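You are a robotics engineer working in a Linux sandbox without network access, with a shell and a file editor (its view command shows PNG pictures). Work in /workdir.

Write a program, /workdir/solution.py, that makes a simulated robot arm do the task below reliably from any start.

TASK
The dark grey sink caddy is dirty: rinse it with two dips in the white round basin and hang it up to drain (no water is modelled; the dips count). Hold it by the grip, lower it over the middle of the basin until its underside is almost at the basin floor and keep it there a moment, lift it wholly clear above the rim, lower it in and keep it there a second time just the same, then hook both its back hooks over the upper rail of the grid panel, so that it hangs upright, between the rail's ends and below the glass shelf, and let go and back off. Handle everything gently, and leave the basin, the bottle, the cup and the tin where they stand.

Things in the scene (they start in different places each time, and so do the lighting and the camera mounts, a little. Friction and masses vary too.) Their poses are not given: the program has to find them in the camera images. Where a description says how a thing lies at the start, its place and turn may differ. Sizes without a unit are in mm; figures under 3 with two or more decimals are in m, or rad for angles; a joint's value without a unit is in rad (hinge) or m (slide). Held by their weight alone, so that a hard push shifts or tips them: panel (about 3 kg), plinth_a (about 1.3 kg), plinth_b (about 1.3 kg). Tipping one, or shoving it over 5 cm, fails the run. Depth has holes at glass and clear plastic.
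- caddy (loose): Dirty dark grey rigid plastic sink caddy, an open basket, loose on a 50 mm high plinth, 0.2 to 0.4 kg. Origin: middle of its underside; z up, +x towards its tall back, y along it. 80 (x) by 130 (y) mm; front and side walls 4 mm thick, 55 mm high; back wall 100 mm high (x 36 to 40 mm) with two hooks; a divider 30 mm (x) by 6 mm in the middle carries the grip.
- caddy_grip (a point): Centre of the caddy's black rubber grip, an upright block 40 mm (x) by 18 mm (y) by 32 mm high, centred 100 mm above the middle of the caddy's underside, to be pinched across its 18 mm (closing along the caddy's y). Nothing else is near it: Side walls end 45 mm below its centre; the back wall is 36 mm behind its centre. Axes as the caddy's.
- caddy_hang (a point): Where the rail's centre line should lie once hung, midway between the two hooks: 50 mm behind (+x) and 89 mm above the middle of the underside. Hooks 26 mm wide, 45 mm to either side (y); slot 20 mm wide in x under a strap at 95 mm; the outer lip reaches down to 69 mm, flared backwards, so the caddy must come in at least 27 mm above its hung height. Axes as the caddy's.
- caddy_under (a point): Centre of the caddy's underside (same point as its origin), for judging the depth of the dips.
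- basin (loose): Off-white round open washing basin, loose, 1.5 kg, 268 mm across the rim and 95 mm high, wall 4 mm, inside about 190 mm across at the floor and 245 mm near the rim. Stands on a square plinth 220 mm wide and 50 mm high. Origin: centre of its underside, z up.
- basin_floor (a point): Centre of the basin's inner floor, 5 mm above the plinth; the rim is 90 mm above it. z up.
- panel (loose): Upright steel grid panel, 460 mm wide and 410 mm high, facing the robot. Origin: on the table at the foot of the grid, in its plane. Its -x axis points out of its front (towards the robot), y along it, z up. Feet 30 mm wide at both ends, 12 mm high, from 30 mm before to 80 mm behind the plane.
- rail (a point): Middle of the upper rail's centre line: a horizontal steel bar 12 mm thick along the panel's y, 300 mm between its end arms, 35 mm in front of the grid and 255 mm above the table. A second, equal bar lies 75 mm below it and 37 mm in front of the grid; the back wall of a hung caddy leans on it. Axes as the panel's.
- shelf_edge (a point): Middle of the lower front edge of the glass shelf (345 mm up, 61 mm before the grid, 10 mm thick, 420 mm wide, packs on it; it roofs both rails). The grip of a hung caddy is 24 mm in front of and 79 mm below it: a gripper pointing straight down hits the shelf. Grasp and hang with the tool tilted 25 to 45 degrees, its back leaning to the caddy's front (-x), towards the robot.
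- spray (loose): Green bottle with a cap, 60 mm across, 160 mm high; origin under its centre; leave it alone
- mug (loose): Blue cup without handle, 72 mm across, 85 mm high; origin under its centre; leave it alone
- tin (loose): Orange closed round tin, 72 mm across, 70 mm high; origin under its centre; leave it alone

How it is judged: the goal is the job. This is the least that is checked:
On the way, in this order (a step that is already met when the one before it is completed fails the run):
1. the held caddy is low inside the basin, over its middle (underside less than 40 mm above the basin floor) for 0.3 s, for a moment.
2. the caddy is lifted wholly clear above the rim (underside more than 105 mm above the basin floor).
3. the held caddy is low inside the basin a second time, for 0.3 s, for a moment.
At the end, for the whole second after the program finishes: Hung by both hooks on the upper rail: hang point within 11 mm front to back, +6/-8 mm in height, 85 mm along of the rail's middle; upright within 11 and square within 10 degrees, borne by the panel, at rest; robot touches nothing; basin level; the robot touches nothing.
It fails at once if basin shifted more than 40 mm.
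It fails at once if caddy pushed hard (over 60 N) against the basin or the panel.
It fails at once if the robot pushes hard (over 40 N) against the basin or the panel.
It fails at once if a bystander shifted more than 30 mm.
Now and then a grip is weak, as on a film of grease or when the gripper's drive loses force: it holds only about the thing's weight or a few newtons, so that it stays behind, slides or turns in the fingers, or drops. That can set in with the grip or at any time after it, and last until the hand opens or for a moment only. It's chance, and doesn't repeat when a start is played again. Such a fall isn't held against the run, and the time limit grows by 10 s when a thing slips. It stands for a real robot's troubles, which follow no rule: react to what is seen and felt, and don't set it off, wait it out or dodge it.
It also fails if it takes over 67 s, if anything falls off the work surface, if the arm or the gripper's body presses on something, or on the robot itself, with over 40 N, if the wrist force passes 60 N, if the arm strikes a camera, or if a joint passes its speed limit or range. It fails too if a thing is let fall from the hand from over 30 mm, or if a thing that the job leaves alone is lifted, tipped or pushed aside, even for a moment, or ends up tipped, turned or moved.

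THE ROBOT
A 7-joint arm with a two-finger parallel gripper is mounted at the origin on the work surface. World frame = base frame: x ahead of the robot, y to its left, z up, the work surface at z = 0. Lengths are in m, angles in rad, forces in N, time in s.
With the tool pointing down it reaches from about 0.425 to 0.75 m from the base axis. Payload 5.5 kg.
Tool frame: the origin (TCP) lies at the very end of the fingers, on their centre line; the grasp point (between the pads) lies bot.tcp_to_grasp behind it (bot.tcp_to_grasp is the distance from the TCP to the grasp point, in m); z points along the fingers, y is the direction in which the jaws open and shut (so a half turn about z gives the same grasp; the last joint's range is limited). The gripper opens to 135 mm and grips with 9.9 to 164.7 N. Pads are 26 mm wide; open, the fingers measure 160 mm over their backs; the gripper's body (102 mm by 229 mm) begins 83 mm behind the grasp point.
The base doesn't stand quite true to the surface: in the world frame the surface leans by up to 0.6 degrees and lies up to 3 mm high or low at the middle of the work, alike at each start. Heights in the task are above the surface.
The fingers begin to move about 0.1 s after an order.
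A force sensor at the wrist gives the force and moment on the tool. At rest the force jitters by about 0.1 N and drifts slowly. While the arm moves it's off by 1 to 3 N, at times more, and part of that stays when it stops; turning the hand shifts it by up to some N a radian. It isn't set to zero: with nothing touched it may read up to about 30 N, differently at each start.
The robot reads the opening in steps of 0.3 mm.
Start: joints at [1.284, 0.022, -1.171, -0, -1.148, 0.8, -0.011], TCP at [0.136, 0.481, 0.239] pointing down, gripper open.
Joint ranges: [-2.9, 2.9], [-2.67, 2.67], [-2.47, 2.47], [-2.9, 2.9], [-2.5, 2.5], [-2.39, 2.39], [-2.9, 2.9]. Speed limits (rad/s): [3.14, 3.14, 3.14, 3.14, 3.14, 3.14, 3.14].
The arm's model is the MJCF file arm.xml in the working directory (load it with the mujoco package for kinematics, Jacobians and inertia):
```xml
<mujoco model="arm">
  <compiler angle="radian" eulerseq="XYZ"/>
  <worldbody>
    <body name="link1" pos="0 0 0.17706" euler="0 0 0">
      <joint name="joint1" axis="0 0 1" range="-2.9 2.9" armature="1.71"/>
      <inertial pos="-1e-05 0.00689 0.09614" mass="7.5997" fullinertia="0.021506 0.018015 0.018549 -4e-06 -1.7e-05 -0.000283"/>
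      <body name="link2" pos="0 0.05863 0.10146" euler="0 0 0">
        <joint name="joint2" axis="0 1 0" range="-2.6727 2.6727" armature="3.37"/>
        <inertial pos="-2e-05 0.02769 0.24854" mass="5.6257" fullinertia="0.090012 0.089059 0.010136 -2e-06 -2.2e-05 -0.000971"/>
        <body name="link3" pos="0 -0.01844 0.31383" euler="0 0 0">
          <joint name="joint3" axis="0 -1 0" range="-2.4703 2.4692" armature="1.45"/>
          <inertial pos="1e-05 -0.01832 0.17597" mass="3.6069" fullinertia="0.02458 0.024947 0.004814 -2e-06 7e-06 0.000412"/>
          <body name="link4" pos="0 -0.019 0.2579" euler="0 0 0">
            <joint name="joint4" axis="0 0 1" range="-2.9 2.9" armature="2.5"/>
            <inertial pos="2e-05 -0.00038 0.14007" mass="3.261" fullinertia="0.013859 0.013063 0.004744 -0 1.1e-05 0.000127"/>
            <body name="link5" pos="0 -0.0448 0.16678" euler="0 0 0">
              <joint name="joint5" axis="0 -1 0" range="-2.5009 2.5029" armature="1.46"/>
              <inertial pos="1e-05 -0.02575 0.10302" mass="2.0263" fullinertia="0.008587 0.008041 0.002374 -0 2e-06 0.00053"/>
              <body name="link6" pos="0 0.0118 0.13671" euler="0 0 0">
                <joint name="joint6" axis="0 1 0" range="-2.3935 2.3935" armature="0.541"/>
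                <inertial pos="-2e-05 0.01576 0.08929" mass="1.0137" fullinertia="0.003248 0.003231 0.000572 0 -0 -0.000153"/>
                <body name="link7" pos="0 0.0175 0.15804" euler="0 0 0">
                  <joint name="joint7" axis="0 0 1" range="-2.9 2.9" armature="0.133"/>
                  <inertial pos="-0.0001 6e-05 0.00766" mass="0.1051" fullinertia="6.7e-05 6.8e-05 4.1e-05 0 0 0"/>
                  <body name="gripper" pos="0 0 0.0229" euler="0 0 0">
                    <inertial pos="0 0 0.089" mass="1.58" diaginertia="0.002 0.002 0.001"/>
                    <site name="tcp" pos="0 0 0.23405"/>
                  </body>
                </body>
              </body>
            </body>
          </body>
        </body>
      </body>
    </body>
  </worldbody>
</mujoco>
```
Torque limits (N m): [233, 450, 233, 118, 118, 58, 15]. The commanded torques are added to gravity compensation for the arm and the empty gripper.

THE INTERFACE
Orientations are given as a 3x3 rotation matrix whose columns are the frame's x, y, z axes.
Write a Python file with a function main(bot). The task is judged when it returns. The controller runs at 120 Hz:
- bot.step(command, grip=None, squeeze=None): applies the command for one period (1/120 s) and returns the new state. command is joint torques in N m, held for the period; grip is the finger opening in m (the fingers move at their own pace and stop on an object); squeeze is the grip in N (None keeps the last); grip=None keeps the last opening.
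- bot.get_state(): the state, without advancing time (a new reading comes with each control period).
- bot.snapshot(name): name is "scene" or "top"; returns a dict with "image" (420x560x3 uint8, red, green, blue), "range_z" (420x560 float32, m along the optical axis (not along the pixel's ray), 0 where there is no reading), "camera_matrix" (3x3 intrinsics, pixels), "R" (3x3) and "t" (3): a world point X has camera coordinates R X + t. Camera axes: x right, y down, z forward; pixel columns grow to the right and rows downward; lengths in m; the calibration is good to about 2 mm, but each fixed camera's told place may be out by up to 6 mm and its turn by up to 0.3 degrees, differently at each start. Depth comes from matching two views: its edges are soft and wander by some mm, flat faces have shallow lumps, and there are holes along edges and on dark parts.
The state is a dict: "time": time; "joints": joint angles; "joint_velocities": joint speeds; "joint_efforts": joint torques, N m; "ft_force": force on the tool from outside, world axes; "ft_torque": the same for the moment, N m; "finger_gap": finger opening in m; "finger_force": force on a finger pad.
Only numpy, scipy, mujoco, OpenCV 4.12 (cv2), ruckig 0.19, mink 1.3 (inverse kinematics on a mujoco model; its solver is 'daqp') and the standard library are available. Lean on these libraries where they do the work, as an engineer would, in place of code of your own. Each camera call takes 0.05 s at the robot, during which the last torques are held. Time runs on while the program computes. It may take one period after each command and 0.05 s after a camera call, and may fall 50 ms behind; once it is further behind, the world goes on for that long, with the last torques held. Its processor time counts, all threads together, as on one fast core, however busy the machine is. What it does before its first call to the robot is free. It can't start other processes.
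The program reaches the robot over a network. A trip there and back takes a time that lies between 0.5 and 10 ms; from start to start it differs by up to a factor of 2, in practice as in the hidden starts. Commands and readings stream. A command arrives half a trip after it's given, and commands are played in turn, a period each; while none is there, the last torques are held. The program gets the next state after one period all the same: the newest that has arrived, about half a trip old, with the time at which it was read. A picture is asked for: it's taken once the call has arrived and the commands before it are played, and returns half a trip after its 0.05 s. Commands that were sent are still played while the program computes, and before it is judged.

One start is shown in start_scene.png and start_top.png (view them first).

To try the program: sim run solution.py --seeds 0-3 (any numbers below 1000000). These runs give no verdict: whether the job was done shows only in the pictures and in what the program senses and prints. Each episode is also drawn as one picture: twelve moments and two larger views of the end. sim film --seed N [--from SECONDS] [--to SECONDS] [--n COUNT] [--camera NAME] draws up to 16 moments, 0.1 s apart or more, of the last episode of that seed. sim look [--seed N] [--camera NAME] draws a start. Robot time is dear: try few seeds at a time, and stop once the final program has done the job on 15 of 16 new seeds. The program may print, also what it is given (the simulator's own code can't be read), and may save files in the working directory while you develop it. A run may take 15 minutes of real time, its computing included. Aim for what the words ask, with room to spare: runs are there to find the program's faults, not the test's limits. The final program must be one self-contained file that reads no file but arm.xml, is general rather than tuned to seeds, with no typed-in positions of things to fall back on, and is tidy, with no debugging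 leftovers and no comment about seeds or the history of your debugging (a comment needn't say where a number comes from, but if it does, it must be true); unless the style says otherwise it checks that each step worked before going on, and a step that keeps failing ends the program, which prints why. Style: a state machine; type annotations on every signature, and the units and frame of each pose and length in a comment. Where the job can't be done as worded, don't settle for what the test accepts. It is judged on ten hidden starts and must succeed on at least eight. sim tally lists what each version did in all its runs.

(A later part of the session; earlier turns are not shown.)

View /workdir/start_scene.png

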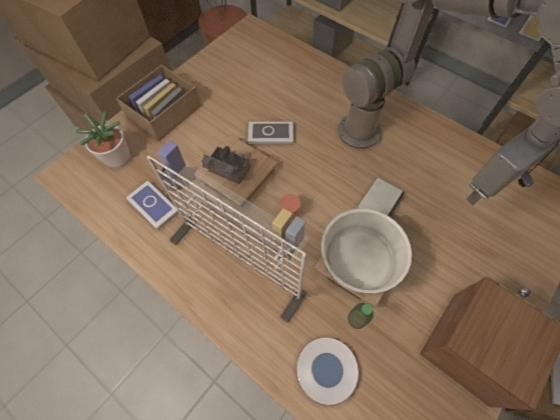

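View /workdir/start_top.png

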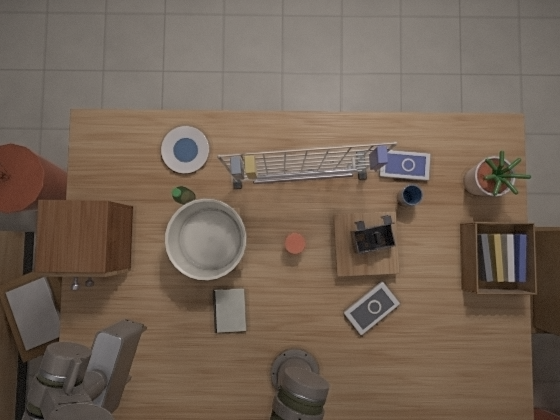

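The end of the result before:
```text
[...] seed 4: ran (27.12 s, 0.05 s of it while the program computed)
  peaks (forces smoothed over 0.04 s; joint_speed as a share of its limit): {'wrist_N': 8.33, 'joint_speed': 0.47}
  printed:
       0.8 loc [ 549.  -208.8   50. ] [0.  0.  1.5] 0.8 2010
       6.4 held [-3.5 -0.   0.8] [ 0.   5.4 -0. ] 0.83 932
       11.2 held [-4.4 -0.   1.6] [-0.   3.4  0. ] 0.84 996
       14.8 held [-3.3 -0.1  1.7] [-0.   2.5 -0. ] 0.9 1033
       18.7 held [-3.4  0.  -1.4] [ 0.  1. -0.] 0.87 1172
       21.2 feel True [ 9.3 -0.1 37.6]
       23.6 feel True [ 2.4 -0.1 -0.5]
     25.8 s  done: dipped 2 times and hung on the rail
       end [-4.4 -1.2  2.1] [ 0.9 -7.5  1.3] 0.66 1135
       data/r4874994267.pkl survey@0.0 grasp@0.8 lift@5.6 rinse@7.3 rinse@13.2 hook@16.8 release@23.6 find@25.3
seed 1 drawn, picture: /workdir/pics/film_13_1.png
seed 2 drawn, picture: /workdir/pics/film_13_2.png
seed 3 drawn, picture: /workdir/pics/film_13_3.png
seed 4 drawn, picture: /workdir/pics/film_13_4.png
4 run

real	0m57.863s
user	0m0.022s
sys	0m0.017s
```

View /workdir/pics/film_13_3.png

```bash
cd /workdir; ls -la data | tail -15; sim film --seed 3 --from 29 --to 37 --n 16; python plot.py data/r4886956531.pkl 3 20
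python - <<'E'
import pickle,io,numpy as np
b=open('data/r4896996966.pkl','rb').read()
import pickle as p
u=p._Unpickler(io.BytesIO(b))
try: u.load()
except Exception as e: print(e)
top=(u.metastack+[u.stack])
L=[x for s in top for x in s if isinstance(x,np.ndarray) and x.ndim==2 and x.shape[1]==37][0]
M=[x for s in top for x in s if isinstance(x,list) and x and isinstance(x[0],tuple) and len(x[0])==2][0]
p.dump((L,M,[]),open('data/r3.pkl','wb'))
i=np.argmax((L[:,0]>7)&(L[:,22]<50));print(L[i-3:i+150:3][:,[0,21,22]].round(4).tolist())
E
```

View /workdir/pics/plot.png

View /workdir/pics/c0.png

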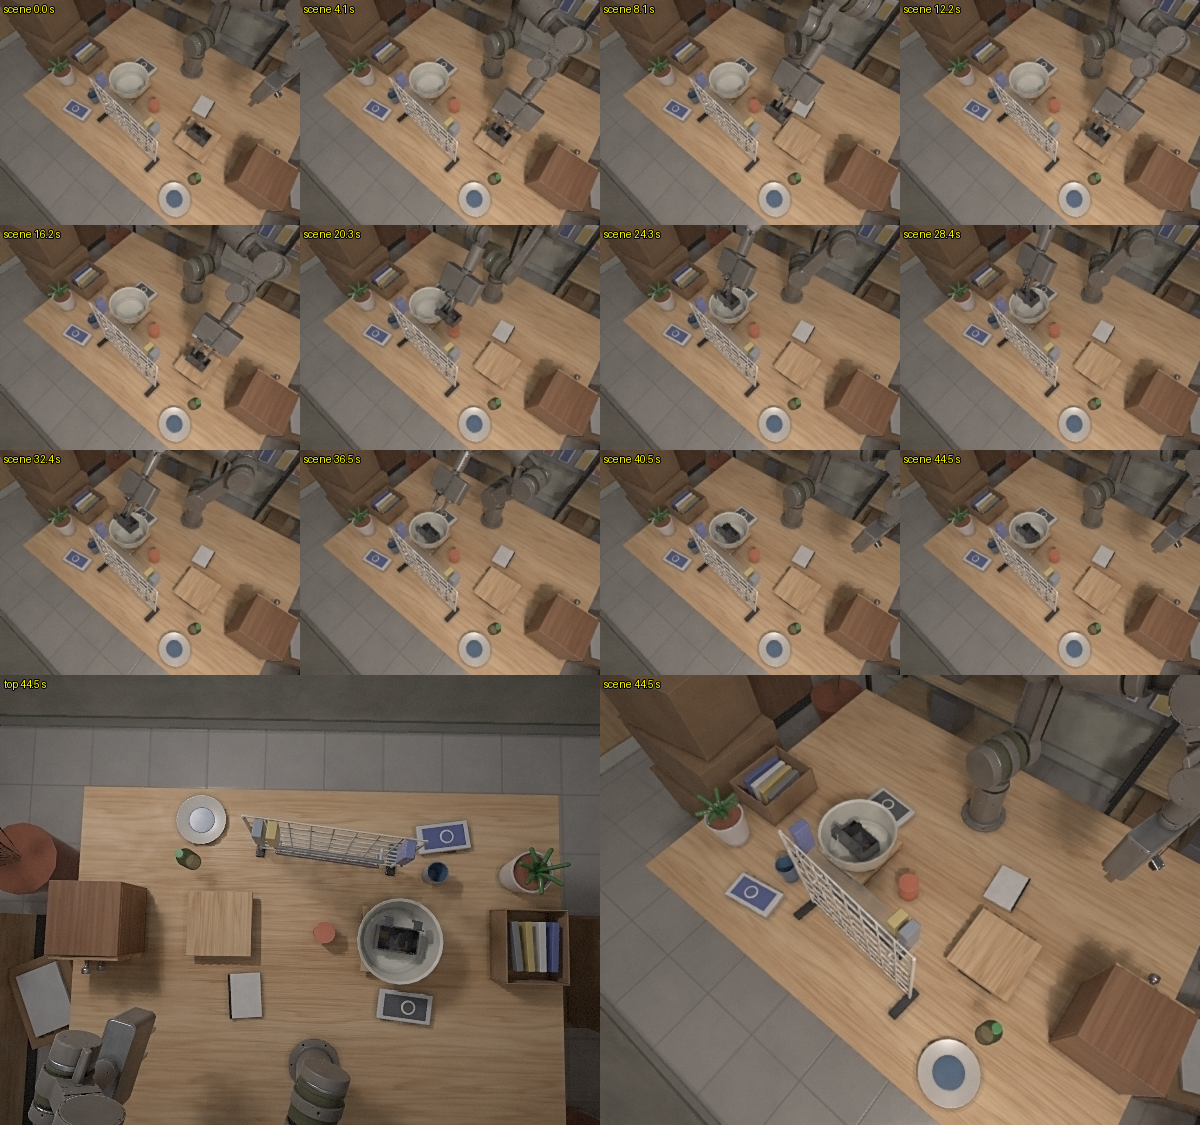

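```text
drwxr-xr-x 2 agent agent     4096 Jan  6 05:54 .
drwxr-xr-x 4 agent agent     4096 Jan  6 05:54 ..
-rw-r--r-- 1 agent agent 33825747 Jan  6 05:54 r4873472919.pkl
-rw-r--r-- 1 agent agent 33815979 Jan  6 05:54 r4874994267.pkl
-rw-r--r-- 1 agent agent 53879530 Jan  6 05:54 r4886956531.pkl
-rw-r--r-- 1 agent agent 67108864 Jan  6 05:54 r4896996966.pkl
-rw-r--r-- 1 agent agent 60152580 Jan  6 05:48 r500621464982.pkl
-rw-r--r-- 1 agent agent  9880890 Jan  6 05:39 s0.pkl
-rw-r--r-- 1 agent agent  9880890 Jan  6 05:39 s1.pkl
-rw-r--r-- 1 agent agent  9880890 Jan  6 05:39 s2.pkl
-rw-r--r-- 1 agent agent  9880890 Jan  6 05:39 s3.pkl
-rw-r--r-- 1 agent agent  9880890 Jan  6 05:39 s4.pkl
-rw-r--r-- 1 agent agent  9880890 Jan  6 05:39 s5.pkl
-rw-r--r-- 1 agent agent  9880890 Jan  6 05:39 s6.pkl
-rw-r--r-- 1 agent agent  9880890 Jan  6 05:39 s7.pkl
picture: /workdir/pics/part_0_3.png

[[7.3167, 0.0175, 59.9945], [7.3417, 0.0178, 44.9497], [7.3667, 0.0178, 28.2846], [7.3917, 0.0178, 24.1379], [7.4167, 0.0178, 22.8499], [7.4417, 0.0175, 60.0612], [7.4667, 0.0175, 60.0028], [7.4917, 0.0175, 60.0009], [7.5167, 0.0175, 60.0011], [7.5417, 0.0175, 60.0001], [7.5667, 0.0175, 59.9998], [7.5917, 0.0175, 60.0005], [7.6167, 0.0175, 60.0014], [7.6417, 0.0175, 59.9999], [7.6667, 0.0175, 59.9996], [7.6917, 0.0175, 60.0009], [7.7167, 0.0175, 59.9994], [7.7417, 0.0175, 59.9999], [7.7667, 0.0175, 59.9999], [7.7917, 0.0175, 60.0005], [7.8167, 0.0175, 60.0005], [7.8417, 0.0175, 60.0004], [7.8667, 0.0175, 59.9998], [7.8917, 0.0175, 60.0001], [7.9167, 0.0175, 60.0004], [7.9417, 0.0175, 59.9994], [8.025, 0.0175, 60.0012], [8.1, 0.0175, 60.0003], [8.125, 0.0175, 59.9978], [8.15, 0.0175, 59.9996], [8.175, 0.0175, 60.0003], [8.2, 0.0175, 60.0006], [8.225, 0.0175, 59.9985], [8.25, 0.0175, 59.9996], [8.275, 0.0175, 59.9985], [8.3, 0.0175, 59.9995], [8.325, 0.0175, 59.9984], [8.35, 0.0175, 60.0005], [8.375, 0.0175, 59.9991], [8.4, 0.0175, 59.9997], [8.425, 0.0175, 60.0004], [8.45, 0.0175, 59.9989], [8.475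, 0.0175, 60.0008], [8.5, 0.0175, 59.9996], [8.525, 0.0175, 59.9999], [8.55, 0.0175, 60.0005], [8.575, 0.0175, 59.9999], [8.6, 0.0175, 59.9994], [8.625, 0.0175, 59.9992], [8.65, 0.0175, 59.9988], [8.675, 0.0175, 59.9996]]
```

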